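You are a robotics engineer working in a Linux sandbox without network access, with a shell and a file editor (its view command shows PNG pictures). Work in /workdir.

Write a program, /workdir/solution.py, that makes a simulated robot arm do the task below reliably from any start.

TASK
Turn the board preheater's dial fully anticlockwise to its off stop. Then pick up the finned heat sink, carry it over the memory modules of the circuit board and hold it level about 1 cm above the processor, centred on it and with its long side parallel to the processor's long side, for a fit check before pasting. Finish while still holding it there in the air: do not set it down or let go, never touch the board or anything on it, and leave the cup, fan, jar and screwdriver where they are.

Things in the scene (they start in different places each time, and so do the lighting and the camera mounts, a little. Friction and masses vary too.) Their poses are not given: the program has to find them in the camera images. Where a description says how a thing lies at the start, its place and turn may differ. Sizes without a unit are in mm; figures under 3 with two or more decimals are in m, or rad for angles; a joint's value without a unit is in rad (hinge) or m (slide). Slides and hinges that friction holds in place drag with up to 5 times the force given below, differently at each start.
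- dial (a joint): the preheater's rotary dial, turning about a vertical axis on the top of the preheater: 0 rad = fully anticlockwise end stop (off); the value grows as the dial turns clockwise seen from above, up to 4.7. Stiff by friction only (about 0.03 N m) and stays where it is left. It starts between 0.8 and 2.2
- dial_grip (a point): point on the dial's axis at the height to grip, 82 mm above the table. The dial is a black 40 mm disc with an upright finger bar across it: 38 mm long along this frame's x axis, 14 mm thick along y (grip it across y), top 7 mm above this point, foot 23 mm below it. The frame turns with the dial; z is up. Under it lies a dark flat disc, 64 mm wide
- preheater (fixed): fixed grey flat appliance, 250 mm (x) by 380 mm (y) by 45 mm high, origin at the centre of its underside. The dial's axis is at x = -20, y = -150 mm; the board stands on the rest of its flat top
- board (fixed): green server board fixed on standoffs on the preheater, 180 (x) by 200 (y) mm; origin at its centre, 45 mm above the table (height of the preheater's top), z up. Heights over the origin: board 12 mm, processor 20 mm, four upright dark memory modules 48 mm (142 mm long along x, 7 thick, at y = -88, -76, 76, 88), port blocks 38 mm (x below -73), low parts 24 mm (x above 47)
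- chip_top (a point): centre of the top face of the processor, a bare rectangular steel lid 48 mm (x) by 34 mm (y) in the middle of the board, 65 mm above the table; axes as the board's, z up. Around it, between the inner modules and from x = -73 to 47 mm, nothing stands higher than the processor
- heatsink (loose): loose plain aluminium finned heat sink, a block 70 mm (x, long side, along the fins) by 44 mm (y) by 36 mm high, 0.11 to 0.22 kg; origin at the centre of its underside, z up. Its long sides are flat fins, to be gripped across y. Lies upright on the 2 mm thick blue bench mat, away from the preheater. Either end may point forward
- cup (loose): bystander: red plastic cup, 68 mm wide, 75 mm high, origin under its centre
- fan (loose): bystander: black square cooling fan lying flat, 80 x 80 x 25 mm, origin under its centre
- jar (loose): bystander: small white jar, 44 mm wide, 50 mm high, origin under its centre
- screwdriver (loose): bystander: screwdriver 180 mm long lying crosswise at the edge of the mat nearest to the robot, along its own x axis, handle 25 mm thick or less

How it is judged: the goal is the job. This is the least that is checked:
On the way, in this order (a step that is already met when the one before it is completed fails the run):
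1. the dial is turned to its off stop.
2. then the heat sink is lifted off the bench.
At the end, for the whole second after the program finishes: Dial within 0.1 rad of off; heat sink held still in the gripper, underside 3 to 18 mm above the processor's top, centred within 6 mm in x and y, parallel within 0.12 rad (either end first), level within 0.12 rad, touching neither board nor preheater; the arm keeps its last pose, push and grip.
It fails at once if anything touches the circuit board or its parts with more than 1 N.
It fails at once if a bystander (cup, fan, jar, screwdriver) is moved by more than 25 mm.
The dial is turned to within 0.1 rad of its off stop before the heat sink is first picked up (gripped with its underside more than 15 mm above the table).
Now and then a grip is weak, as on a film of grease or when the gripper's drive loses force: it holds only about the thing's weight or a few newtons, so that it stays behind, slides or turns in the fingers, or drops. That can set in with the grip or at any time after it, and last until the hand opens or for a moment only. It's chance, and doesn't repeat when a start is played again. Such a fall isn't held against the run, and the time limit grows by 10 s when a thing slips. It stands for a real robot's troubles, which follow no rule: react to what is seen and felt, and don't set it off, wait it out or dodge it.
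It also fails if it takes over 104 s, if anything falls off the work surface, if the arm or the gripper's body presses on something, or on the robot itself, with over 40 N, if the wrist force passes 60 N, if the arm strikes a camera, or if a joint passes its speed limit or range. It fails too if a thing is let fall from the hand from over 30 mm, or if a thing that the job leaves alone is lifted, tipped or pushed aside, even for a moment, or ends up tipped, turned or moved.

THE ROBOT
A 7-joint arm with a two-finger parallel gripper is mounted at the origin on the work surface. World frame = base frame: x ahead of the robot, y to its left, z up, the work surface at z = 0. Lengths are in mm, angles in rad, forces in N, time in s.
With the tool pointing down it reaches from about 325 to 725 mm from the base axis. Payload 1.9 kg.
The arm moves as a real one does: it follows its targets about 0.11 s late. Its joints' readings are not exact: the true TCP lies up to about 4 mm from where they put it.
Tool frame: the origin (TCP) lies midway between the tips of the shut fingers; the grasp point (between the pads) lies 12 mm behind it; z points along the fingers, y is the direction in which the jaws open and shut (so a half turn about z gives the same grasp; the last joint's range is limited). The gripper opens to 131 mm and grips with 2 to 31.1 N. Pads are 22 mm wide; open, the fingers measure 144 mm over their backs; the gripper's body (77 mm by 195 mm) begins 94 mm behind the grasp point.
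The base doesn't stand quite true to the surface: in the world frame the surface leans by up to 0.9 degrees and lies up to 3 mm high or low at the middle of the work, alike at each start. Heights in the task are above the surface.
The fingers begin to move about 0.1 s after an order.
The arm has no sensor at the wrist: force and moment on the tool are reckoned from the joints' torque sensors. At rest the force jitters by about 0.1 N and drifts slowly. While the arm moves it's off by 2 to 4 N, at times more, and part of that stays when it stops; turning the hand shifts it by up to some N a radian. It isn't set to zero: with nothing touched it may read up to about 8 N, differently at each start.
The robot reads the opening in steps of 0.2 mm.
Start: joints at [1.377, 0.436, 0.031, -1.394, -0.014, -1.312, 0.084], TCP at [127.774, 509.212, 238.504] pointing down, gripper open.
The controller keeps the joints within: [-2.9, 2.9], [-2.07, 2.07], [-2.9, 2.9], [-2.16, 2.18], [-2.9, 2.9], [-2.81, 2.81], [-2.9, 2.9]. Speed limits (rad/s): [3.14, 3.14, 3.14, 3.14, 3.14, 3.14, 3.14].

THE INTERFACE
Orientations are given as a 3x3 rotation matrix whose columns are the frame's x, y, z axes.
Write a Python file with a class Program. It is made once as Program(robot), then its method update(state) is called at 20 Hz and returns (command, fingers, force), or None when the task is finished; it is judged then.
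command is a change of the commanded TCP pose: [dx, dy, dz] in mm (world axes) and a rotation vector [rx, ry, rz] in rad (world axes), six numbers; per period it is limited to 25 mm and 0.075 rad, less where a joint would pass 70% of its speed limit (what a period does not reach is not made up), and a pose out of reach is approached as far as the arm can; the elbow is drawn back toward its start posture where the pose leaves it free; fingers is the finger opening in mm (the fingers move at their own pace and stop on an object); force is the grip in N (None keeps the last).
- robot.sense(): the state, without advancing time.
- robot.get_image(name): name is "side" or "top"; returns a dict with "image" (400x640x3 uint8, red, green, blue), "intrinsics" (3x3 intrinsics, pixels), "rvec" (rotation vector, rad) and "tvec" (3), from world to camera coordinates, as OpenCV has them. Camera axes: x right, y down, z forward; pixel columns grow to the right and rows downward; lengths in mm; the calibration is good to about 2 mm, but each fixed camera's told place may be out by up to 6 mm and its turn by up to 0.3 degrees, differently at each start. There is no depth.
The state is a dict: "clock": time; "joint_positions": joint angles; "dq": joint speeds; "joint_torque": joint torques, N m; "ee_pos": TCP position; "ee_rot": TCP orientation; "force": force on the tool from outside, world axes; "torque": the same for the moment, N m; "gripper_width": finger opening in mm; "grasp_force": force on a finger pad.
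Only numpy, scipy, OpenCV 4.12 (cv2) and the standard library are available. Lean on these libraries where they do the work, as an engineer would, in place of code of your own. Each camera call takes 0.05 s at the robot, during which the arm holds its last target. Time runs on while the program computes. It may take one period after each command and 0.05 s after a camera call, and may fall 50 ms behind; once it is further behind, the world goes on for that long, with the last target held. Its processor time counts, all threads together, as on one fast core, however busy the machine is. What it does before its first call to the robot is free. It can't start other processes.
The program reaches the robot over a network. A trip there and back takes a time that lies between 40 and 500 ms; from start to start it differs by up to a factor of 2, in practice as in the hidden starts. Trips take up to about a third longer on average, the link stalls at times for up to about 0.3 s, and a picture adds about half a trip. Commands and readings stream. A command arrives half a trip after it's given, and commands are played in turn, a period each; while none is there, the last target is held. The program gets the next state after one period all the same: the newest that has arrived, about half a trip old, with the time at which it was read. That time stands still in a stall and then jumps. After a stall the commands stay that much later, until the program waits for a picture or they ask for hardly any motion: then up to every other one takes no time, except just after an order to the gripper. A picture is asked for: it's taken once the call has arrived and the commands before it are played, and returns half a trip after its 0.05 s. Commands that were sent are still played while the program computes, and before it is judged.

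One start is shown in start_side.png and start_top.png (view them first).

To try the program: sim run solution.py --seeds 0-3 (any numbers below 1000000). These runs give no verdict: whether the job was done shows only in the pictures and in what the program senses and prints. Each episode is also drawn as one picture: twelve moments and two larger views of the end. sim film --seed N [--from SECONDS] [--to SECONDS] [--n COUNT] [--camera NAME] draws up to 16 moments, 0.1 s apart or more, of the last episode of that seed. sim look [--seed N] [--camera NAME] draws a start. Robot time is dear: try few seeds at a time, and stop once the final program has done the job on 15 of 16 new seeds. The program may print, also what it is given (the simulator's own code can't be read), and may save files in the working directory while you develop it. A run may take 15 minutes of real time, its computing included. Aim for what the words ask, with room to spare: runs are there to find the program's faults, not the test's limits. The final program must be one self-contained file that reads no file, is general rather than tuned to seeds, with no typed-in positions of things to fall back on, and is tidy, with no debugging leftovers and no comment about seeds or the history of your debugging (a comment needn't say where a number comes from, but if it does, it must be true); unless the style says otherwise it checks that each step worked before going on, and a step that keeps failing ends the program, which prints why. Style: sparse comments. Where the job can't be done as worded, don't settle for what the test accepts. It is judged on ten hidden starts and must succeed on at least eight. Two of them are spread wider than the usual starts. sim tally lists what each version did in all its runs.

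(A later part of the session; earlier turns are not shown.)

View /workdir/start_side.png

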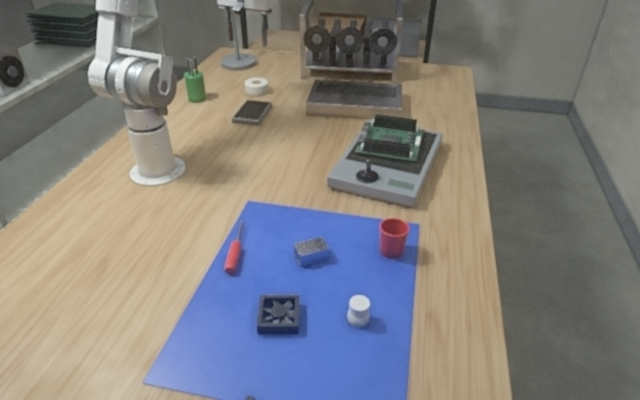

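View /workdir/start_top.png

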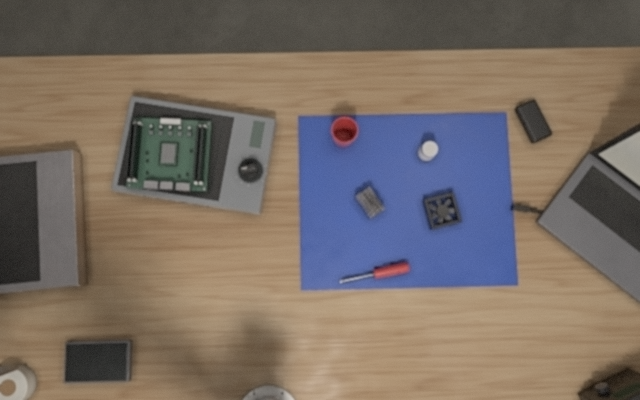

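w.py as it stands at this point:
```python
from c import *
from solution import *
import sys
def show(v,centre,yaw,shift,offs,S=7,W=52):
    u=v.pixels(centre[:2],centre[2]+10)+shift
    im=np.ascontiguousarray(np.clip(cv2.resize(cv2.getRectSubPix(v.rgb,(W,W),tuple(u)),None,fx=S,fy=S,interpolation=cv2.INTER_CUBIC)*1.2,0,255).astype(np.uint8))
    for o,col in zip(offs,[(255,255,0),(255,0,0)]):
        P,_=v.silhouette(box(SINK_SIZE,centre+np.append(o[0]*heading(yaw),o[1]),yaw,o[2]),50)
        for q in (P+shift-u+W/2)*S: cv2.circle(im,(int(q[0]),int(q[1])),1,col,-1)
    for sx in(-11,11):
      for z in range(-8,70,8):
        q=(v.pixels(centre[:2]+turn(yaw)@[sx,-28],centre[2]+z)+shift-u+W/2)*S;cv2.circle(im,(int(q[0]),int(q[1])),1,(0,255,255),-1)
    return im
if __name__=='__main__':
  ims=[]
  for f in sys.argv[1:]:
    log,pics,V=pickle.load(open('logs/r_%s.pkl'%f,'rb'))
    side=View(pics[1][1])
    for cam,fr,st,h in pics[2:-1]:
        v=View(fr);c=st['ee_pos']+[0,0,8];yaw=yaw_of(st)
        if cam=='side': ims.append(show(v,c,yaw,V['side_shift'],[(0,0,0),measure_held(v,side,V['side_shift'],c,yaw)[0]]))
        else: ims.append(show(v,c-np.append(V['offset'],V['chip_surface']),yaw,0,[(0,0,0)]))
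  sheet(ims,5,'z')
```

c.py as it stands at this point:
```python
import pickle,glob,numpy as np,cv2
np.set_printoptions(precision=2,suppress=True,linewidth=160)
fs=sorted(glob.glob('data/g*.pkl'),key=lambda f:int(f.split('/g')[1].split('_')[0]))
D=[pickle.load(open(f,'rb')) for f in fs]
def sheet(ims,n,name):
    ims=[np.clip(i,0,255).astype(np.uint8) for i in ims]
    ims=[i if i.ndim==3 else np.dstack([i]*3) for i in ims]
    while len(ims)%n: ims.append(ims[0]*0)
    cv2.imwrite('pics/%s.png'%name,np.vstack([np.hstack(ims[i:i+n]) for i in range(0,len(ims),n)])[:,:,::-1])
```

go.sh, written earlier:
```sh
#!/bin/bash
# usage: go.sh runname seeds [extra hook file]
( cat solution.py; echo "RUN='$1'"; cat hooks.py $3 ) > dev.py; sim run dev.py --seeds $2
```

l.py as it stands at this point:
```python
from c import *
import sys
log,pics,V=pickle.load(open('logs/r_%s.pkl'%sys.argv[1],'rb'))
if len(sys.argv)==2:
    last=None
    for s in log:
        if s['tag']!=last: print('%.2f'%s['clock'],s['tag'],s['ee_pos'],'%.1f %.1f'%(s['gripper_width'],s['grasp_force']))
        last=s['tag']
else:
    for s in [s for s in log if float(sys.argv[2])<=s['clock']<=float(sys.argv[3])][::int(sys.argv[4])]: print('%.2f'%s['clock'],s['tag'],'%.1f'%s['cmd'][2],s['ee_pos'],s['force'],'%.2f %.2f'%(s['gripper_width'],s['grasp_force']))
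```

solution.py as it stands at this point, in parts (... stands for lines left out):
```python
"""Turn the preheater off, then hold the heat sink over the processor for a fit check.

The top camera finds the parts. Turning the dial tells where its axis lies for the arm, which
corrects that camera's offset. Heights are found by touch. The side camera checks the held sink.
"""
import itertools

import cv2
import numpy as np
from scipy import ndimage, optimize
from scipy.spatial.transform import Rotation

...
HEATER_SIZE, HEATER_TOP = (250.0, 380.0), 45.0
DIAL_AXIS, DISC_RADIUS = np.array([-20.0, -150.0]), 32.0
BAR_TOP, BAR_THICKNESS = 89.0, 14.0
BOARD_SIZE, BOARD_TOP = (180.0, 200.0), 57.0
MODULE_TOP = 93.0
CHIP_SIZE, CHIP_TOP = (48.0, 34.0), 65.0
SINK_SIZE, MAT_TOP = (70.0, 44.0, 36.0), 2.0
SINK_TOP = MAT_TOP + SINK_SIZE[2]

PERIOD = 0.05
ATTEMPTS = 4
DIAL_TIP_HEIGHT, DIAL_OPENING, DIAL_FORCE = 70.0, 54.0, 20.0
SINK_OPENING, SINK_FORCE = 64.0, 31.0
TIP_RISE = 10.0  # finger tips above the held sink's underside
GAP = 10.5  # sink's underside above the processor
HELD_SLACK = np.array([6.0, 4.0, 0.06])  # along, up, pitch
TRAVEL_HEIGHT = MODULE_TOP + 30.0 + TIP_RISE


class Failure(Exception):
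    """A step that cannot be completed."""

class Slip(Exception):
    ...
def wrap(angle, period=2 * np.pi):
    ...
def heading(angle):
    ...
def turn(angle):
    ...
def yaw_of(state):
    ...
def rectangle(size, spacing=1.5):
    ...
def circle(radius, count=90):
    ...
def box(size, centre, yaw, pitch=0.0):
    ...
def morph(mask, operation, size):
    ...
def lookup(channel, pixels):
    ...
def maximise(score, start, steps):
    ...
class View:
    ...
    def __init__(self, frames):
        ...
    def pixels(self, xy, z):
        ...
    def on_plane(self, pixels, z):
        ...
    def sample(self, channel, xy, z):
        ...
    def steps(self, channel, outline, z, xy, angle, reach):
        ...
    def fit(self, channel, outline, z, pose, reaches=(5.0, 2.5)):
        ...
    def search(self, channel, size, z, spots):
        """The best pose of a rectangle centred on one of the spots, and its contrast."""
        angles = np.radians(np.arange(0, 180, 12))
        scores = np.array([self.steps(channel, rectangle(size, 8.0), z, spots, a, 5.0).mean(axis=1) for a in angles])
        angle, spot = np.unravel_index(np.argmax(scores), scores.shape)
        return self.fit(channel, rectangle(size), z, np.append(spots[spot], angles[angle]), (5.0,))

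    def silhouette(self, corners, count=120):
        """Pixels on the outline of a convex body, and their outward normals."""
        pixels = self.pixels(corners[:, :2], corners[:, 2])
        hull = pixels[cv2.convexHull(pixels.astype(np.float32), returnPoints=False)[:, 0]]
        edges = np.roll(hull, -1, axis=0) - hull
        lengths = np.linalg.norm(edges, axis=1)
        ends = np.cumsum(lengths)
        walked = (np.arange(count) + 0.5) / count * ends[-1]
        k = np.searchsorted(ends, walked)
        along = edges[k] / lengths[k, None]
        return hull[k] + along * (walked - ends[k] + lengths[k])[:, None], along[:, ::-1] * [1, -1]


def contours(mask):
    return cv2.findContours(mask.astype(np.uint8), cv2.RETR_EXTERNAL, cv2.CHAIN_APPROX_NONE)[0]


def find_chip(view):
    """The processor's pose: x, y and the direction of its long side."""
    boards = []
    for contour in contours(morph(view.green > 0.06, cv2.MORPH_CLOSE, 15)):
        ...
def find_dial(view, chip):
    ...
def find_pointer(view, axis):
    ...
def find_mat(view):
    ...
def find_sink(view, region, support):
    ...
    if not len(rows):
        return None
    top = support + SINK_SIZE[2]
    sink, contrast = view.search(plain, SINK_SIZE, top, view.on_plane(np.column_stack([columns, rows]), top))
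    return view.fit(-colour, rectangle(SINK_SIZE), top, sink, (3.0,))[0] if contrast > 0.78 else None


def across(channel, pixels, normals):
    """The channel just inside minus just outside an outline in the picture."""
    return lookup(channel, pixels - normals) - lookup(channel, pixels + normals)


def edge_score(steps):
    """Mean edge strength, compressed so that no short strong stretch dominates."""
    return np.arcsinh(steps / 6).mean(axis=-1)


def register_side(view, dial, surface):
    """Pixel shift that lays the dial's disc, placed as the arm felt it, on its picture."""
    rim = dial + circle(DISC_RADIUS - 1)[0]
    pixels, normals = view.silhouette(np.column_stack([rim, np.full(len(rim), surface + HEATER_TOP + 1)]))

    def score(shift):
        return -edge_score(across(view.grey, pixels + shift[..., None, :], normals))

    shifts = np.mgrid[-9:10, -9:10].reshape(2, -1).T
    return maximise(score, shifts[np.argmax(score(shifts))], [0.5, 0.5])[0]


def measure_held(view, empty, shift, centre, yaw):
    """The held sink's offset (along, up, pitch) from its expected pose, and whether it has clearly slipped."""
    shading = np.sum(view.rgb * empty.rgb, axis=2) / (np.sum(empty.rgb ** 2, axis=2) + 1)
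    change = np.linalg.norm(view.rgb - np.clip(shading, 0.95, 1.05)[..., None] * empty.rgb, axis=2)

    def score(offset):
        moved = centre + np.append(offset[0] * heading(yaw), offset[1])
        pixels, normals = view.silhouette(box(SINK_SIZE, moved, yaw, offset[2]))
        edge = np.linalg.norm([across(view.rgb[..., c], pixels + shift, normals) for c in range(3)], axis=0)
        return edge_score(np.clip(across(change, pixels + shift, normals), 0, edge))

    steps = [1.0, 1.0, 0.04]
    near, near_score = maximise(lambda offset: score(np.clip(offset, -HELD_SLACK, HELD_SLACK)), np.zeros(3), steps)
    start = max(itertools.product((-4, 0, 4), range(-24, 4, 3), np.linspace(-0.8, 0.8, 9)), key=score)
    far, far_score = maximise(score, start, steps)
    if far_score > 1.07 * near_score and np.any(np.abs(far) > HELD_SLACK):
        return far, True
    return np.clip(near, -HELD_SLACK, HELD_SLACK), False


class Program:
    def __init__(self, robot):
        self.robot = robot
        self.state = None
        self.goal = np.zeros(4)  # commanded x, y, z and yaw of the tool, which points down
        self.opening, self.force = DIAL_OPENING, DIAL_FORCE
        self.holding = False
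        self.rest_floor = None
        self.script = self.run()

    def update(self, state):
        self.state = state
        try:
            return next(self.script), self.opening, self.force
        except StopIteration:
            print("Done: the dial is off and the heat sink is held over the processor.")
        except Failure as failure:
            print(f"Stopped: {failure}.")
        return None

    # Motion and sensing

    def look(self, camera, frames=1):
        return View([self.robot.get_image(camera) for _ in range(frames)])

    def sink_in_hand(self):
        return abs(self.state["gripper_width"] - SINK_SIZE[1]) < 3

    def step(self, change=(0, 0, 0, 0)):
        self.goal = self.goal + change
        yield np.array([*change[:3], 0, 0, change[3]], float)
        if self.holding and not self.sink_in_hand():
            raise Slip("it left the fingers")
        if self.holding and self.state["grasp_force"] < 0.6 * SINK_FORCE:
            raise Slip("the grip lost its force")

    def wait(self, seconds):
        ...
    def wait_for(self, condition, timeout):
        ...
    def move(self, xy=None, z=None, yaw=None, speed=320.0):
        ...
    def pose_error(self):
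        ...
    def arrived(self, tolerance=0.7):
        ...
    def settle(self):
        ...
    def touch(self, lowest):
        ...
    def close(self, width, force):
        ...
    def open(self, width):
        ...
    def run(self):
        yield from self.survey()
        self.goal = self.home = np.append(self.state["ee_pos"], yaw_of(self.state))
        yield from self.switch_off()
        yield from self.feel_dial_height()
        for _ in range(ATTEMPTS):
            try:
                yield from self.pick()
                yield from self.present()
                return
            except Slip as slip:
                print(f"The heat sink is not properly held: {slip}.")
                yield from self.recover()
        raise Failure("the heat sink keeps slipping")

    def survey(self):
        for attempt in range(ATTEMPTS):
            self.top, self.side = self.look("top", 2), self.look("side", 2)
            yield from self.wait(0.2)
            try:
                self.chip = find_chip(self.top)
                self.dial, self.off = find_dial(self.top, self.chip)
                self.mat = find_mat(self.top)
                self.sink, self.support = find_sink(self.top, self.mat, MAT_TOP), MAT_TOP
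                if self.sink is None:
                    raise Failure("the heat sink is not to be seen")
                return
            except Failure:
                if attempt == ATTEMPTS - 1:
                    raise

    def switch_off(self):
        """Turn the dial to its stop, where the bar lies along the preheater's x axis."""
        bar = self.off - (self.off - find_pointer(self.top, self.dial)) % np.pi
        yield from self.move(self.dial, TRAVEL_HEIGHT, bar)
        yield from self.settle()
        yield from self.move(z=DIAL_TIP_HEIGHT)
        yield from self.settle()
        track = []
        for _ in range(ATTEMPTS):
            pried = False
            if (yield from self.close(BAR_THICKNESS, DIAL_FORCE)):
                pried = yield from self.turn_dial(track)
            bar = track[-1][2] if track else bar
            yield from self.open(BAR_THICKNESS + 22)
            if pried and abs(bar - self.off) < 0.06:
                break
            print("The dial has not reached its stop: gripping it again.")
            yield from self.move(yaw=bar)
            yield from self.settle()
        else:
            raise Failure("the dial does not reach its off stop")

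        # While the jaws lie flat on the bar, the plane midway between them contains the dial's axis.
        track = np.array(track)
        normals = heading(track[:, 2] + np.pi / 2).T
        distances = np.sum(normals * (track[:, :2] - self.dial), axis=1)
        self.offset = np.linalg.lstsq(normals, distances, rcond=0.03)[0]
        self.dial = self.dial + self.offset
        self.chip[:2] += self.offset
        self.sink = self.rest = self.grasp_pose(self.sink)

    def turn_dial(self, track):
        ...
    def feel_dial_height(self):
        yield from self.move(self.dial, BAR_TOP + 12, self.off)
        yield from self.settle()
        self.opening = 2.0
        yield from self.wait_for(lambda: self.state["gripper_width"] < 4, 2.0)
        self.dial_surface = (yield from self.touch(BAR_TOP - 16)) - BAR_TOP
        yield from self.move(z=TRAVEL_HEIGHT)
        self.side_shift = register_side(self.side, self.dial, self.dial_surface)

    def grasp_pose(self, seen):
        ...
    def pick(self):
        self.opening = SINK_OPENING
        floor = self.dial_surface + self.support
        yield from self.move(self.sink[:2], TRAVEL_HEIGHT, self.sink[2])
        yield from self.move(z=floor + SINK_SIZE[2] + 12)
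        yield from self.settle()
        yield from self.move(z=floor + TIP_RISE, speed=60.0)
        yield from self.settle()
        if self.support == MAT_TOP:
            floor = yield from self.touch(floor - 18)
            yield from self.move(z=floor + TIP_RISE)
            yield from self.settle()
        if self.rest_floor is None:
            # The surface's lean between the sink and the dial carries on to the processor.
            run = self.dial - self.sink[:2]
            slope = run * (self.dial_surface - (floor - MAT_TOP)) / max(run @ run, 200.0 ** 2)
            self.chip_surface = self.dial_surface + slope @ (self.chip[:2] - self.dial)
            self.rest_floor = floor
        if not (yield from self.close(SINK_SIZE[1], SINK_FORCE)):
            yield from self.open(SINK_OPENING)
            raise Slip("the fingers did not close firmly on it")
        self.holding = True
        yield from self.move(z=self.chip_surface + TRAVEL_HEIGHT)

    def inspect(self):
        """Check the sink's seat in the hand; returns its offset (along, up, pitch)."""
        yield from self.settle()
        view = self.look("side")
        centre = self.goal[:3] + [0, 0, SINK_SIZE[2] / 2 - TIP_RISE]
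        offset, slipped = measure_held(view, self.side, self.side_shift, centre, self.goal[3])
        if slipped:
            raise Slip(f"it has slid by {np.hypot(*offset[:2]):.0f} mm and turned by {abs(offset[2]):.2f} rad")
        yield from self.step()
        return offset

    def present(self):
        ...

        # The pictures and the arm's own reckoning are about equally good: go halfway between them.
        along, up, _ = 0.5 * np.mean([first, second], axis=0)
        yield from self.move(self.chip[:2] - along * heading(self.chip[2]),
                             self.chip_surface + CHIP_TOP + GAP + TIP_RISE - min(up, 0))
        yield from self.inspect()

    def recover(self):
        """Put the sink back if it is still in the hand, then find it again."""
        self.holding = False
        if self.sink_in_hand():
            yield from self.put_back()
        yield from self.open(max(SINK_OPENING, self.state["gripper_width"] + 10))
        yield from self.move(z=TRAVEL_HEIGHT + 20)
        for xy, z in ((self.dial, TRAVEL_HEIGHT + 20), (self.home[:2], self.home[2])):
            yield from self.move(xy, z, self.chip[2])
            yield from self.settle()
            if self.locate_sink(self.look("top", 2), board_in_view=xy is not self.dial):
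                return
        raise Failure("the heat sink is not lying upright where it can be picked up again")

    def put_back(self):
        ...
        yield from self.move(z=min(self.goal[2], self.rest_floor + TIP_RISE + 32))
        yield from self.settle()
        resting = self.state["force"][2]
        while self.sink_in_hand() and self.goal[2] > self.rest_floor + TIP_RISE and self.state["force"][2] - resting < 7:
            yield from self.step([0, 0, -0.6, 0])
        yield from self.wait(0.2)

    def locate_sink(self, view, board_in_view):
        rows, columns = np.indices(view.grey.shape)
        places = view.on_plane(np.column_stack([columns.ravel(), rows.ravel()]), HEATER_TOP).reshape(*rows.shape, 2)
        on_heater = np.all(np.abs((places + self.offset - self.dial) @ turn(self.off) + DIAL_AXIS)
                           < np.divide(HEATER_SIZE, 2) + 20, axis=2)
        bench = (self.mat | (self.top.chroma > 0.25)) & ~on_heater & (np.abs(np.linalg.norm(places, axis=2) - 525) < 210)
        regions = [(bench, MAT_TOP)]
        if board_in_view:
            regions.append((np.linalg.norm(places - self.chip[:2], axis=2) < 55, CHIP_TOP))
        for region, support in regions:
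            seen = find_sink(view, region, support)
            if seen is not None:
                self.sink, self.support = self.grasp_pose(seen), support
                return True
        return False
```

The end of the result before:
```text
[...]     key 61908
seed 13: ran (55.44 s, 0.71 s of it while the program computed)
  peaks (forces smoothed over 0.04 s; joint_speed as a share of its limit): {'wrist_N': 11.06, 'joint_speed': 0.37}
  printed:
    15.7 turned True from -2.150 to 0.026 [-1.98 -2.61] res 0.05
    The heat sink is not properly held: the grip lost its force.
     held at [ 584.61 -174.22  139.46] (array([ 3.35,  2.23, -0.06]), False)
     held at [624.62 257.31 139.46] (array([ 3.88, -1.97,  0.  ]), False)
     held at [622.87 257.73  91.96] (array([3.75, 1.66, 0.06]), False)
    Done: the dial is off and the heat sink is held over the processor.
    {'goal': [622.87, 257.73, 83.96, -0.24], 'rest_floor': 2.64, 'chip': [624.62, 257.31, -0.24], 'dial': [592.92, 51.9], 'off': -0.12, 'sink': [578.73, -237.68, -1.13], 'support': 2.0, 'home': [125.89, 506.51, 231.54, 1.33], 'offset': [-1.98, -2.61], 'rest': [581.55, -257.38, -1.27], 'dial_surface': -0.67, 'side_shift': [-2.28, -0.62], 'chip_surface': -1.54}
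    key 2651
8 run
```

```bash
cd /workdir; cat > w4.py <<'E'
from w import *
ims=[]
for f in sys.argv[1:]:
    log,pics,V=pickle.load(open('logs/r_%s.pkl'%f,'rb'))
    side=View(pics[1][1]);sh=V['side_shift'];k=0
    for cam,fr,st,h in pics[2:-2]:
        v=View(fr);c=st['ee_pos']+[0,0,8];yaw=yaw_of(st)
        if cam=='side':
            if k==0: ims.append(show(side,c,yaw,sh,[(0,0,0)],S=6))
            k+=1
            if k<4: ims.append(show(v,c,yaw,sh,[(0,0,0),measure_held(v,side,sh,c,yaw)[0]],S=6))
sheet(ims,4,'z')
E
python3 w4.py 61908_c 42170_c 54316_c 2651_c 61581_c; python3 l.py 2651_c | sed -n 20,34p
```

View /workdir/pics/z.png

```text
26.52 pick/touch/step [ 581.57 -257.38   11.45] 63.9 0.0
28.52 pick/move/step [ 581.54 -257.34    2.64] 63.9 0.8
28.86 pick/settle/wait_for/step [ 581.59 -257.41    2.53] 63.9 4.0
29.73 pick/close/wait_for/step [ 581.52 -257.33   12.34] 63.9 0.0
30.57 pick/move/step [ 581.6  -257.32   12.64] 44.2 30.7
31.40 recover/put_back/move/step [ 581.3  -257.52   49.63] 43.9 13.8
32.20 recover/put_back/settle/wait_for/step [ 581.57 -257.34   96.18] 0.5 0.0
32.75 recover/put_back/wait/step [ 581.72 -257.52   45.09] 0.5 0.0
32.97 recover/open/wait_for/step [ 581.64 -257.59   44.91] 0.5 0.0
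33.77 recover/move/step [ 581.54 -257.25   44.54] 63.7 0.0
36.24 recover/settle/wait_for/step [591.96  13.36 154.19] 63.9 0.0
36.64 pick/move/step [592.91  51.66 153.18] 63.9 0.0
40.33 pick/settle/wait_for/step [ 578.86 -237.27   96.11] 63.9 0.0
40.91 pick/move/step [ 579.06 -237.86   49.67] 63.9 0.0
41.91 pick/settle/wait_for/step [ 578.65 -237.59   26.37] 63.9 0.0
```

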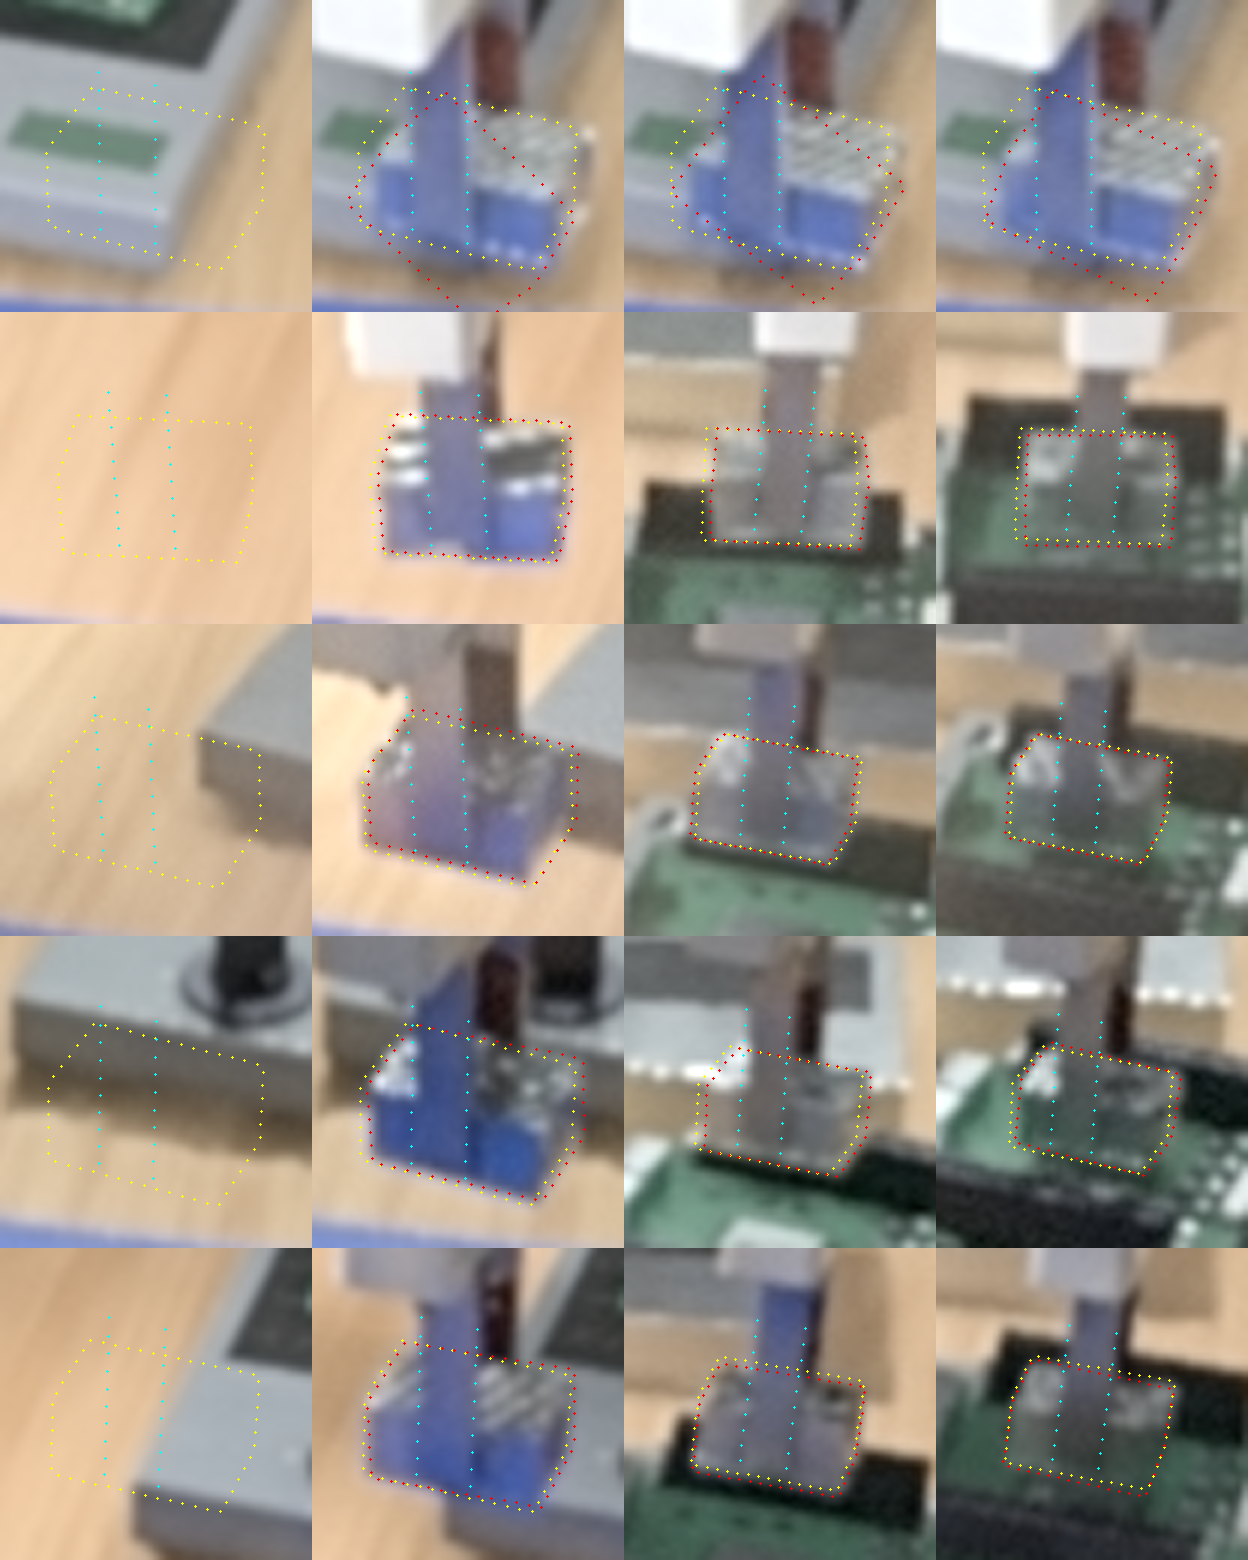

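```bash
cd /workdir; cat > m.py <<'E'
from c import *
from solution import *
import sys,time
from multiprocessing import Pool
F=[]
for f in sorted(glob.glob('logs/r_*_[abc].pkl')):
    log,pics,V=pickle.load(open(f,'rb'))
    side=View(pics[1][1]);sh=register_side(side,V['dial'],V['dial_surface'])
    for cam,fr,st,h in pics[2:-2]:
        if cam=='side': F.append((f[7:-4],View(fr),side,sh,st['ee_pos']+[0,0,8],yaw_of(st)))
def segs(L):
    x,y,z=np.divide(SINK_SIZE,2)
    E=[((-x,b,c),(x,b,c)) for b,c in((-y,-z),(-y,z),(y,z))]+[((a,-y,z),(a,b,c)) for a in(-x,x) for b,c in((-y,-z),(y,z))]
    out=[]
    for p,q in np.array(E):
        n=max(1,round(np.linalg.norm(q-p)/L));t=np.linspace(0.04,0.96,n*5)
        out.append((p+t[:,None]*(q-p)).reshape(n,5,3))
    return np.concatenate(out)
def mk(v,e,sh,c,yaw,L,wa,sc,r):
    S=segs(L)
    img=np.concatenate([v.rgb,v.rgb-e.rgb],2)
    def look(p): return np.stack([lookup(img[...,k],p) for k in range(6)],-1)
    def score(o):
        P=c+np.append(o[0]*heading(yaw),o[1])+S@Rotation.from_euler('yz',[o[2],yaw]).as_matrix().T
        p=v.pixels(P[...,:2],P[...,2])+sh
        t=p[:,-1:]-p[:,:1];t*=r/np.linalg.norm(t,axis=2,keepdims=True);n=t[...,::-1]*[1,-1]
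        a=look(np.array([p+n,p-n,p+t,p-t])).mean(2)
        ac=np.linalg.norm((a[0]-a[1]).reshape(-1,2,3),axis=2).min(1);al=np.linalg.norm((a[2]-a[3])[:,:3],axis=1)
        return np.arcsinh(np.maximum(ac-wa*al,0)/sc).mean()
    return score
def job(a):
    i,par=a;f=F[i];score=mk(*f[1:],*par);st=[1,1,.04]
    def near(c): 
        o,s=maximise(lambda o:score(c+np.clip(o,-HELD_SLACK,HELD_SLACK)),np.zeros(3),st);return np.clip(o,-HELD_SLACK,HELD_SLACK),s
    o,s=near(np.zeros(3))
    G=[g for g in itertools.product((-4,0,4),range(-24,4,3),np.linspace(-.8,.8,9)) if g[1]<-8 or abs(g[2])>.1]
    alt=max(score(g) for g in G)
    return o,s,alt/s,s/near(np.array([0,8.,0]))[1],s/near(np.array([0,0,.2]))[1],s/near(np.array([0,15.,0]))[1]
if __name__=='__main__':
  with Pool(4) as P:
    for par in eval(sys.argv[1]):
        R=P.map(job,[(i,par) for i in range(len(F))])
        O=np.array([r[0] for r in R]);A=np.array([r[2:] for r in R])
        print(par,'mean',O.mean(0)*[1,1,100],'sd',O.std(0)*[1,1,100],'alt',np.sort(A[:,0])[-3:],'dz8',np.percentile(A[:,1],[10,50]),'p.2',np.percentile(A[:,2],[10,50]),'dz15',np.percentile(A[:,3],[10,50]))
    if len(sys.argv)>2:
        for f,r in zip(F,R):print(f[0],f[4].round(),r[0],np.array(r[1:]))
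E
OMP_NUM_THREADS=1 python3 m.py "[(12,0,10,1),(12,1,10,1),(12,1,25,1),(18,1,10,1),(18,2,10,1),(35,2,10,1),(18,2,25,1),(18,2,15,.6)]"
```

```text
(12, 0, 10, 1) mean [ 1.48 -0.93  0.76] sd [2.18 1.67 3.75] alt [0.98 0.99 1.  ] dz8 [1.07 1.23] p.2 [0.99 1.07] dz15 [1.39 1.58]
(12, 1, 10, 1) mean [ 1.3  -0.89  0.38] sd [2.37 1.62 3.92] alt [0.97 0.98 1.04] dz8 [1.11 1.53] p.2 [1.05 1.15] dz15 [1.83 2.49]
(12, 1, 25, 1) mean [ 1.49 -0.87  0.46] sd [2.39 1.64 3.86] alt [0.93 0.93 1.09] dz8 [1.16 1.49] p.2 [1.05 1.17] dz15 [1.95 2.58]
(18, 1, 10, 1) mean [ 1.76 -1.03  0.82] sd [2.26 1.84 4.03] alt [0.96 0.96 1.01] dz8 [1.16 1.47] p.2 [1.02 1.15] dz15 [1.62 2.12]
(18, 2, 10, 1) mean [ 1.45 -0.83  1.02] sd [2.2  1.7  4.02] alt [0.92 0.92 0.96] dz8 [1.1  1.67] p.2 [1.05 1.28] dz15 [1.7  2.83]
(35, 2, 10, 1) mean [ 0.81 -0.75  1.24] sd [2.12 1.54 3.51] alt [1.1  1.11 1.34] dz8 [1.14 1.85] p.2 [1.04 1.21] dz15 [1.7  2.94]
(18, 2, 25, 1) mean [ 1.14 -0.71  0.37] sd [2.01 1.75 3.87] alt [1.01 1.08 1.47] dz8 [1.1  1.61] p.2 [1.05 1.34] dz15 [1.69 2.79]
(18, 2, 15, 0.6) mean [ 1.15 -0.69  1.  ] sd [2.21 1.76 4.13] alt [1.01 1.01 1.12] dz8 [1.08 1.64] p.2 [1.06 1.34] dz15 [1.71 2.77]
```

```bash
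cd /workdir; OMP_NUM_THREADS=1 python3 m.py "[(24,1.5,10,1),(18,1.5,10,1.2),(18,1.5,10,1)]" v
```

```text
(24, 1.5, 10, 1) mean [ 1.37 -0.72  1.76] sd [2.32 1.49 3.7 ] alt [0.95 1.08 1.12] dz8 [1.08 1.49] p.2 [1.04 1.2 ] dz15 [1.53 2.2 ]
(18, 1.5, 10, 1.2) mean [ 1.49 -0.95  1.21] sd [2.38 1.83 4.17] alt [0.92 0.92 1.02] dz8 [1.15 1.51] p.2 [1.07 1.21] dz15 [1.56 2.22]
(18, 1.5, 10, 1) mean [ 1.62 -0.91  0.96] sd [2.33 1.9  4.06] alt [0.89 0.91 0.99] dz8 [1.15 1.62] p.2 [1.03 1.22] dz15 [1.66 2.35]
2651_c [ 584. -174.  140.] [4.8  2.84 0.06] [1.49 0.75 1.16 1.11 2.04]
2651_c [625. 257. 140.] [ 2.36 -0.31 -0.04] [1.04 0.74 2.86 1.22 3.66]
2651_c [623. 258.  92.] [ 3.05 -0.25  0.01] [1.45 0.81 1.42 1.13 1.42]
2974_c [ 436. -177.  140.] [ 1.04 -1.   -0.03] [2.04 0.66 1.34 1.33 2.06]
2974_c [562. 249. 139.] [-0.76  0.34 -0.05] [1.18 0.64 1.26 1.19 4.4 ]
2974_c [562. 250.  92.] [ 0.83 -0.88 -0.04] [1.55 0.84 1.53 1.32 2.13]
42170_c [ 466. -157.  139.] [ 4.92 -4.    0.06] [1.59 0.75 1.09 1.41 1.86]
42170_c [670. 172. 139.] [ 5.08 -3.7  -0.02] [1.41 0.62 1.93 1.41 1.89]
42170_c [669. 172.  92.] [ 4.49 -0.35 -0.03] [1.38 0.69 1.43 1.54 1.76]
5185_c [ 581. -175.  139.] [-0.04  1.18 -0.05] [1.28 0.82 1.24 1.08 1.62]
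5185_c [654. 227. 139.] [-1.53  1.59 -0.03] [1.88 0.67 1.38 1.38 1.74]
5185_c [656. 226.  92.] [-2.17  1.46  0.  ] [1.44 0.87 1.15 0.97 2.15]
52899_c [ 516. -168.  139.] [ 1.96 -2.77  0.04] [1.27 0.8  1.56 1.08 3.46]
52899_c [654. 184. 139.] [ 2.94 -3.02  0.01] [1.39 0.6  1.88 1.67 4.65]
52899_c [653. 185.  93.] [ 1.5  -4.    0.06] [1.33 0.86 1.72 1.04 1.74]
54268_a [ 549. -125.  141.] [3.04 1.12 0.02] [1.07 0.86 1.32 1.15 2.06]
54268_a [614. 171. 140.] [ 2.3  -0.57  0.03] [1.4  0.68 2.69 1.22 2.86]
54268_a [614. 172. 108.] [4.72 0.64 0.02] [1.25 0.71 2.56 1.18 3.31]
54268_a [614. 172.  93.] [4.33 1.77 0.06] [1.54 0.77 1.18 1.12 2.5 ]
54316_c [ 458. -156.  140.] [-1.04  0.5   0.02] [1.22 0.79 1.2  1.14 3.4 ]
54316_c [578. 230. 139.] [-3.05 -2.29  0.06] [1.1  0.67 2.43 1.2  3.91]
54316_c [579. 230.  93.] [-1.45 -1.69  0.06] [1.32 0.7  1.85 1.32 2.2 ]
61581_c [ 553. -141.  139.] [ 0.79 -1.92  0.04] [1.15 0.91 1.62 1.03 2.55]
61581_c [677. 183. 139.] [ 3.46 -3.39  0.01] [1.26 0.66 3.23 1.13 2.35]
61581_c [676. 183.  93.] [ 1.27 -4.    0.01] [1.43 0.65 2.17 1.3  2.84]
61908_c [ 601. -173.  142.] [ 6.   -4.   -0.01] [0.95 0.75 1.64 1.38 1.67]
61908_c [ 602. -170.  142.] [ 6.   -4.    0.06] [0.91 0.89 3.   1.03 4.63]
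61908_c [ 602. -170.  142.] [ 6.   -0.92  0.  ] [1.04 0.74 2.54 1.14 6.3 ]
61908_c [ 603. -170.  142.] [ 3.72 -1.4  -0.06] [0.8  0.87 1.35 0.99 6.35]
62984_a [ 539. -179.  139.] [ 3.78  1.36 -0.04] [1.67 0.77 1.11 1.22 3.77]
62984_a [652. 243. 139.] [ 1.04 -1.74 -0.01] [0.95 0.72 1.28 1.37 3.18]
62984_a [652. 243. 107.] [-1.05  1.44 -0.06] [0.9  0.99 1.63 1.26 1.64]
62984_a [652. 243.  92.] [2.09 1.51 0.06] [1.29 0.81 1.76 0.99 3.04]
64262_b [ 538. -177.  141.] [ 0.59 -0.66  0.02] [1.21 0.69 2.7  1.37 2.5 ]
64262_b [580. 155. 141.] [1.1  0.78 0.06] [1.48 0.64 1.16 1.26 2.14]
64262_b [580. 155.  93.] [-1.09  0.9   0.01] [1.33 0.86 0.99 1.   1.49]
82184_a [ 575. -191.  140.] [0.08 0.88 0.04] [1.93 0.61 1.11 1.2  2.08]
82184_a [555. 248. 140.] [ 0.49 -4.    0.06] [1.02 0.8  1.74 1.12 3.91]
82184_a [555. 248. 108.] [ 3.07 -2.69 -0.06] [1.19 0.83 1.58 1.24 1.79]
82184_a [555. 248.  93.] [ 0.21 -3.07  0.06] [1.7  0.66 1.98 1.23 2.19]
84998_b [ 663. -176.  141.] [ 0.64  0.56 -0.03] [0.88 0.8  1.63 1.48 2.35]
84998_b [582. 185. 142.] [ 2.22 -0.69 -0.04] [1.79 0.65 1.68 1.29 3.44]
84998_b [582. 185.  95.] [-0.6  -1.7   0.06] [1.78 0.68 1.8  1.19 4.45]
92240_a [ 556. -166.  140.] [ 0.59 -0.6   0.03] [1.71 0.64 1.41 1.18 2.28]
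92240_a [555. 249. 140.] [-0.87 -0.66 -0.03] [1.14 0.66 1.66 1.25 5.53]
92240_a [555. 249. 107.] [-1.09 -0.01  0.05] [1.02 0.74 1.32 1.62 1.32]
92240_a [555. 249.  92.] [ 0.27 -1.37  0.01] [1.83 0.65 1.74 1.44 1.94]
```

```bash
cd /workdir; cat > e.py <<'E'
from c import *
from solution import *
import sys
def crop(v,pose,z,half=50,s=3):
    g=(np.arange(2*half*s)+.5)/s-half
    P=np.stack(np.meshgrid(g,-g),-1)@turn(pose[2]).T+pose[:2]
    p=v.pixels(P,z).astype(np.float32)
    return cv2.remap(v.rgb,p[...,0],p[...,1],cv2.INTER_CUBIC)
def mark(im,t):
    im=np.ascontiguousarray(np.clip(im*1.7,0,255).astype(np.uint8))
    for q in rectangle(SINK_SIZE,4)[0]: cv2.circle(im,(int((q[0]+50)*3),int((50-q[1])*3)),1,(255,255,0),-1)
    return cv2.putText(im,t,(170,290),0,.6,(255,0,0),2)
ims=[];raw=[]
for f in sorted(glob.glob('logs/r_*_%s.pkl'%sys.argv[1])):
    log,pics,V=pickle.load(open(f,'rb'))
    t=View(pics[0][1]);chip=find_chip(t);v=View(pics[-2][1]);ax,hy=find_dial(t,chip)
    print(f,'pointer from off %.2f'%wrap(find_pointer(v,ax)-np.pi-hy),'w %.1f f %.1f'%(log[-1]['gripper_width'],log[-1]['grasp_force']))
    if not log[-1]['hold']: continue
    raw.append(crop(v,chip,CHIP_TOP+GAP+36));ims.append(mark(raw[-1],f[7:-4]))
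ims.append(mark(np.mean(raw,0),'mean'))
sheet(ims,6 if len(ims)>15 else 5,'z')
E
python3 e.py '[abc]'
```

View /workdir/pics/z.png

```text
logs/r_2651_c.pkl pointer from off -0.04 w 43.9 f 31.0
logs/r_2974_c.pkl pointer from off -0.03 w 43.9 f 31.0
logs/r_42170_c.pkl pointer from off -0.03 w 43.9 f 30.8
logs/r_5185_c.pkl pointer from off 0.06 w 43.9 f 31.0
logs/r_52899_c.pkl pointer from off -0.01 w 43.9 f 30.9
logs/r_54268_a.pkl pointer from off -0.00 w 43.9 f 31.0
logs/r_54316_c.pkl pointer from off 0.02 w 43.9 f 30.8
logs/r_61581_c.pkl pointer from off -0.03 w 43.9 f 31.0
logs/r_61908_c.pkl pointer from off -1.13 w 63.9 f 0.0
logs/r_62984_a.pkl pointer from off -0.07 w 43.9 f 31.0
logs/r_64262_b.pkl pointer from off 0.02 w 43.9 f 30.9
logs/r_82184_a.pkl pointer from off -0.09 w 43.9 f 31.0
logs/r_84998_b.pkl pointer from off 0.01 w 43.9 f 30.9
logs/r_92240_a.pkl pointer from off 0.00 w 43.9 f 31.0
```

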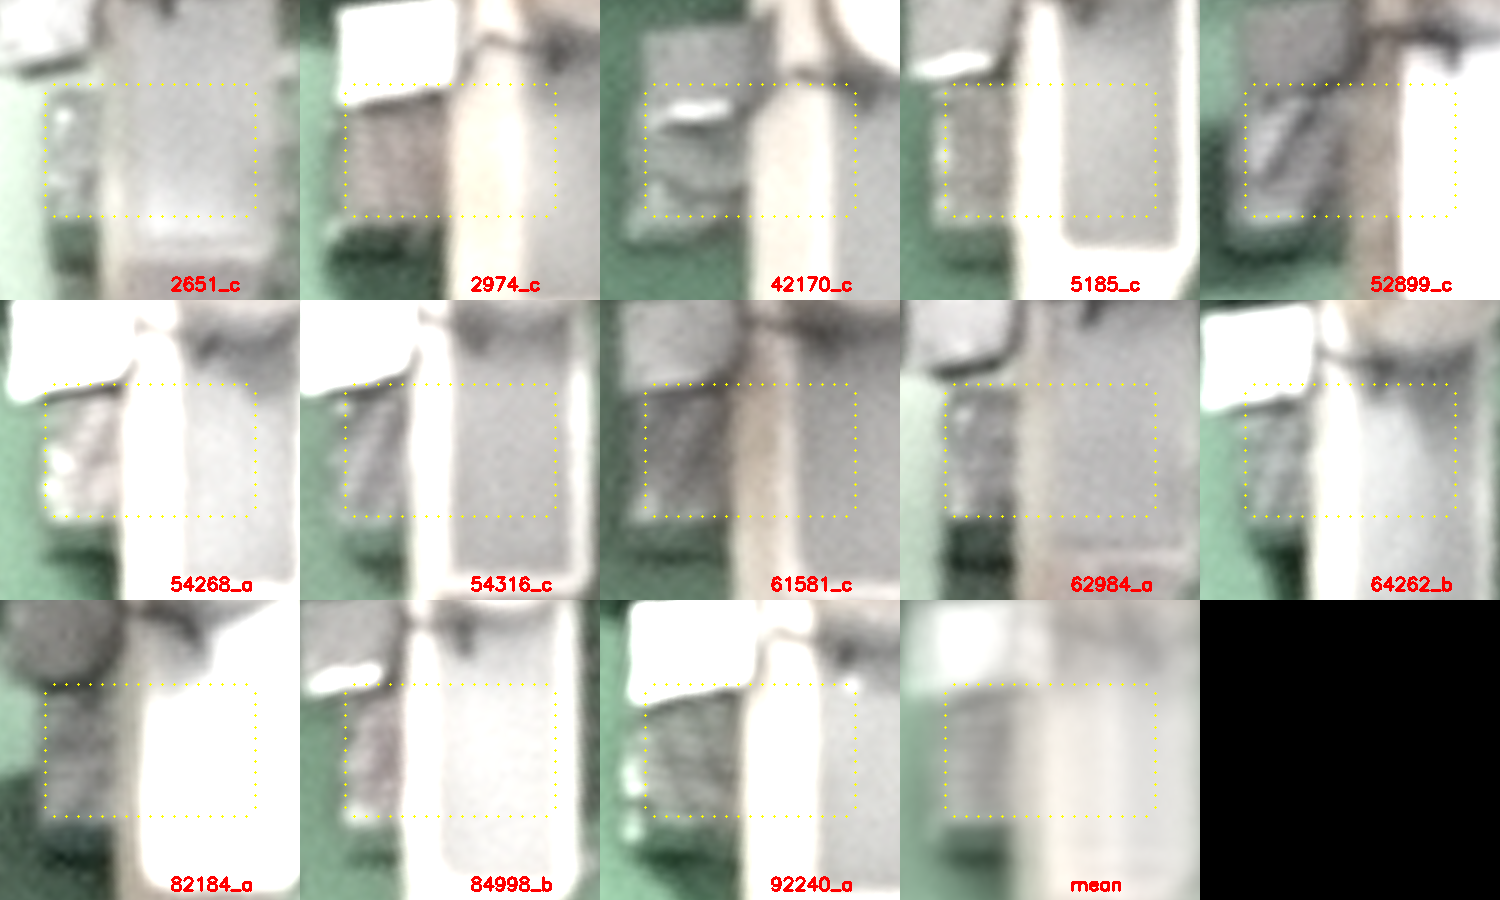

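```bash
cd /workdir; cat > sc.py <<'E'
from c import *
from solution import *
R=[]
for d in D:
    v=View(d['top']);chip=find_chip(v);ax,hy=find_dial(v,chip)
    c=ax-turn(hy)@DIAL_AXIS;r=[]
    lin=(v.rgb/255)**2.2;ch=lin[...,0]-lin[...,2]
    for n,h,w in(((0,1),190,110),((0,-1),190,110),((1,0),125,170),((-1,0),125,170)):
        n=np.array(n);t=n[::-1];ds=np.arange(-10,10,.1)
        P=c+((h+ds)[:,None,None]*n+np.linspace(-w,w,80)[:,None]*t)@turn(hy).T
        for C in (ch,lin[...,2]):
            p=v.sample(C,P,45).mean(1);g=np.abs(ndimage.gaussian_filter1d(p,12,order=1));r.append(ds[np.argmax(g)])
    R.append(r);print(np.array(r))
print(np.median(R,0))
E
python3 sc.py
```

```text
[-1.4 -4.8  2.1 -1.3 -4.9 -2.4  1.3 -1.1]
[-1.4 -2.   6.8 -2.4  0.6 -4.8  1.4  1.1]
[-1.7 -1.9  6.8 -2.3 -0.3 -5.  -3.5 -2.1]
[-0.  -3.4 -2.6 -2.7  0.1 -5.7  3.9 -2.8]
[-2.3 -2.7  7.8 -2.2  5.7 -4.4  1.5 -3.9]
[ 2.3 -6.1  2.9 -0.7 -6.3 -4.4  0.6 -1. ]
[-2.3 -7.5  4.2 -2.1 -0.1 -4.4  0.4  2.5]
[-2.  -7.   6.4 -1.6 -0.5 -2.3 -4.2 -3.2]
[ 0.4 -4.3  1.   0.7 -1.3 -5.9  3.7  3. ]
[-1.8 -6.1  7.3 -2.1  0.6 -6.2  4.2 -1.7]
[-2.  -7.7  7.7 -1.   2.8 -3.9 -1.1  0.2]
[-2.5 -7.5  5.1  2.7  1.5 -4.8  1.9 -4.5]
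[-5.6 -4.  -0.5  2.6  0.5 -4.5  7.5 -1.9]
[-0.9 -4.6 -1.4 -1.9  0.4 -5.1  2.9 -3.1]
[-1.75 -4.7   4.65 -1.75  0.25 -4.65  1.45 -1.8 ]
```

```bash
cd /workdir; python3 - <<'E'
s=open('solution.py').read()
def cut(a,b,new=''):
    global s
    i=s.index(a);j=s.index(b,i);s=s[:i]+new+s[j:]
cut('def box(','def morph','''def sink_edges():
    """Short runs of points along the edges of the sink's top and -y faces, about its centre."""
    x, y, z = np.divide(SINK_SIZE, 2)
    edges = [((-x, b, c), (x, b, c)) for b, c in ((-y, -z), (-y, z), (y, z))]
    edges += [((a, -y, z), (a, b, c)) for a in (-x, x) for b, c in ((-y, -z), (y, z))]
    runs = []
    for start, end in np.array(edges):
        shares = np.linspace(0.04, 0.96, 5 * round(np.linalg.norm(end - start) / 18))
        runs.append((start + np.outer(shares, end - start)).reshape(-1, 5, 3))
    return np.concatenate(runs)


''')
cut('\n    def silhouette','\n\ndef contours')
cut('def across','class Program','''def register_side(view, dial, surface):
    """Pixel shift that lays the dial's disc, placed as the arm felt it, on its picture."""
    rim = view.pixels(dial + circle(DISC_RADIUS - 1)[0], surface + HEATER_TOP + 1)
    tangents = np.roll(rim, -1, axis=0) - np.roll(rim, 1, axis=0)
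    outward = tangents[:, ::-1] * [-1, 1] / np.linalg.norm(tangents, axis=1, keepdims=True)

    def score(shift):
        pixels = rim + shift[..., None, :]
        steps = lookup(view.grey, pixels + outward) - lookup(view.grey, pixels - outward)
        return np.arcsinh(steps / 6).mean(axis=-1)

    shifts = np.mgrid[-9:10, -9:10].reshape(2, -1).T
    return maximise(score, shifts[np.argmax(score(shifts))], [0.5, 0.5])[0]


def measure_held(view, empty, shift, centre, yaw):
    """The held sink's offset (along, up, pitch) from its expected pose, and whether it has clearly slipped."""
    runs = sink_edges() * [1, np.sign((centre - view.eye)[:2] @ heading(yaw + np.pi / 2)), 1]
    channels = [*cv2.split(view.rgb), *cv2.split(view.rgb - empty.rgb)]

    def score(offset):
        """Strength of the edges that run the right way and are not in the empty scene."""
        points = runs @ Rotation.from_euler("yz", [offset[2], yaw]).as_matrix().T
        points += centre + np.append(offset[0] * heading(yaw), offset[1])
        pixels = view.pixels(points[..., :2], points[..., 2]) + shift
        tangent = pixels[:, -1:] - pixels[:, :1]
        tangent /= np.linalg.norm(tangent, axis=2, keepdims=True)
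        normal = tangent[..., ::-1] * [1, -1]
        probes = pixels + np.array([normal, -normal, tangent, -tangent])
        left, right, ahead, behind = np.stack([lookup(c, probes).mean(axis=2) for c in channels], axis=-1)
        across = np.linalg.norm((left - right).reshape(-1, 2, 3), axis=2).min(axis=1)
        along = np.linalg.norm((ahead - behind)[:, :3], axis=1)
        return np.arcsinh(np.maximum(across - 1.5 * along, 0) / 10).mean()

    steps = [1.0, 1.0, 0.04]
    start = max(itertools.product((-4, 0, 4), (-3, 0, 3), (0,)), key=score)
    near, near_score = maximise(lambda offset: score(np.clip(offset, -HELD_SLACK, HELD_SLACK)), start, steps)
    start = max(itertools.product((-4, 0, 4), range(-24, 4, 3), np.linspace(-0.8, 0.8, 9)), key=score)
    far, far_score = maximise(score, start, steps)
    if far_score > 1.12 * near_score and np.any(np.abs(far) > 1.5 * HELD_SLACK):
        return far, True
    return np.clip(near, -HELD_SLACK, HELD_SLACK), False


''')
s=s.replace('[6.0, 4.0, 0.06]','[7.0, 4.0, 0.07]')
cut('        for _ in range(ATTEMPTS):\n            try:\n                yield from self.pick','    def survey','''        for attempt in range(ATTEMPTS):
            if attempt:
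                yield from self.search_again()
            try:
                yield from self.pick()
                yield from self.present()
                return
            except Slip as slip:
                print(f"The heat sink is not properly held: {slip}.")
            yield from self.release()
        raise Failure("the heat sink keeps slipping")

''')
cut('    def recover','    def locate_sink','''    def release(self):
        """Put the sink back where it first lay, unless it has fallen or falls on the way."""
        self.least_grip = 0.0
        if self.holding:
            with contextlib.suppress(Slip):
                yield from self.put_back()
        self.holding = False
        yield from self.open(max(SINK_OPENING, self.state["gripper_width"] + 10))
        yield from self.move(z=RETREAT_HEIGHT)

    def put_back(self):
        if np.linalg.norm(self.goal[:2] - self.rest[:2]) > 5:
            yield from self.move(z=RETREAT_HEIGHT)
        yield from self.move(self.rest[:2], yaw=self.rest[2])
        seated = self.rest_floor + TIP_RISE
        yield from self.move(z=min(self.goal[2], seated + 32))
        yield from self.settle()
        resting = self.state["force"][2]
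        while self.goal[2] > seated and self.state["force"][2] - resting < 7:
            yield from self.step([0, 0, -0.6, 0])
        yield from self.wait(0.2)

    def search_again(self):
        for xy, z, board_in_view in ((self.dial, RETREAT_HEIGHT, False), (self.home[:2], self.home[2], True)):
            yield from self.move(xy, z, self.chip[2])
            yield from self.settle()
            if self.locate_sink(self.look("top", 2), board_in_view):
                return
        raise Failure("the heat sink is not lying upright where it can be picked up again")

''')
cut('    def sink_in_hand','    def step')
s=s.replace('not self.sink_in_hand():','abs(self.state["gripper_width"] - SINK_SIZE[1]) > 3:')
s=s.replace('< 0.6 * SINK_FORCE:','< self.least_grip:')
s=s.replace('''            yield from self.open(SINK_OPENING)
            raise Slip''','''            raise Slip''')
s=s.replace('self.holding = True','self.holding, self.least_grip = True, 0.7 * SINK_FORCE')
s=s.replace('''        self.holding = False
        self.rest_floor''','''        self.holding, self.least_grip = False, 0.0
        self.rest_floor''')
s=s.replace('import itertools','import contextlib\nimport itertools')
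open('solution.py','w').write(s)
E
cat > m2.py <<'E'
from m import *
def j(i):
    f=F[i];return measure_held(*f[1:]),measure_held(*f[1:4],f[4]+[0,0,8],f[5])[1],measure_held(*f[1:4],f[4]+[0,0,14],f[5])[1]
with Pool(4) as P:R=P.map(j,range(len(F)))
O=np.array([r[0][0] for r in R]);print(len(R),O.mean(0),O.std(0),'false',[(f[0],r[0]) for f,r in zip(F,R) if r[0][1]],'8mm',sum(r[1] for r in R),'14mm',sum(r[2] for r in R))
print({f[0]:f[3] for f in F})
E
OMP_NUM_THREADS=1 python3 m2.py
cat > inj.py <<'E'
_P=Program
class Program(_P):
    # fault injection: 1st grip tilted, 2nd grip too high, 3rd dropped over the mat; dial grip weakened once
    n=0; weak=0
    def close(s,width,force):
        if width>40:
            s.n+=1
            if s.n==1:
                for _ in range(10): yield np.r_[0,0,0,.025*heading(s.goal[3]+np.pi/2),0]
                yield from s.wait(.5)
            if s.n==2:
                yield from s.move(z=s.goal[2]+10); yield from s.settle()
        return (yield from super().close(width,force))
    def present(s):
        if s.n==1:
            for _ in range(10): yield np.r_[0,0,0,-.025*heading(s.goal[3]+np.pi/2),0]
        yield from super().present()
    def step(s,change=(0,0,0,0)):
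        if s.opening==0 and s.n==0 and change[3]>0:
            s.weak+=1
            if s.weak==12: s.opening=20.0
        yield from super().step(change)
E
./go.sh i 12 inj.py | grep -v drawn
```

```text
47 [ 1.83 -1.17  0.  ] [2.59 1.85 0.04] false [('62984_a', (array([ 0.14,  1.9 , -0.18]), True))] 8mm 40 14mm 47
{'2651_c': array([-2.29, -0.62]), '2974_c': array([-2.86, -0.51]), '42170_c': array([-1.41,  1.58]), '5185_c': array([-1.06, -1.29]), '52899_c': array([-2.65, -1.09]), '54268_a': array([-1.51,  0.26]), '54316_c': array([-1.31, -3.02]), '61581_c': array([ 0.31, -1.19]), '61908_c': array([-3.81, -1.15]), '62984_a': array([0.87, 0.04]), '64262_b': array([-1.95, -0.51]), '82184_a': array([-0.04,  1.73]), '84998_b': array([-2.56, -0.5 ]), '92240_a': array([-0.58,  1.54])}
seed 12: stopped at 36.43 s: the program stopped with an error, or used up its computing time (36.43 s, 0.1 s of it while the program computed)
  peaks (forces smoothed over 0.04 s; joint_speed as a share of its limit): {'wrist_N': 9.22, 'joint_speed': 0.67}
  printed:
    Traceback (most recent call last):
      File "/workdir/dev.py", line 562, in update
        out=super().update(st)
      File "/workdir/dev.py", line 281, in update
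        return next(self.script), self.opening, self.force
               ~~~~^^^^^^^^^^^^^
      File "/workdir/dev.py", line 380, in run
        yield from self.release()
      File "/workdir/dev.py", line 513, in release
        yield from self.put_back()
      File "/workdir/dev.py", line 520, in put_back
        yield from self.move(z=RETREAT_HEIGHT)
                               ^^^^^^^^^^^^^^
    NameError: name 'RETREAT_HEIGHT' is not defined
    11.1 turned True from -1.371 to -1.132 [ 2.17 -3.17] res 0.01
    The dial has not reached its stop: gripping it again.
    16.5 turned True from -1.371 to 0.020 [ 2.22 -3.4 ] res 0.03
     held at [ 600.73 -172.48  141.91] (array([ 5.12, -0.86, -0.25]), True)
    The heat sink is not properly held: it has slid by 5 mm and turned by 0.25 rad.
1 run
```

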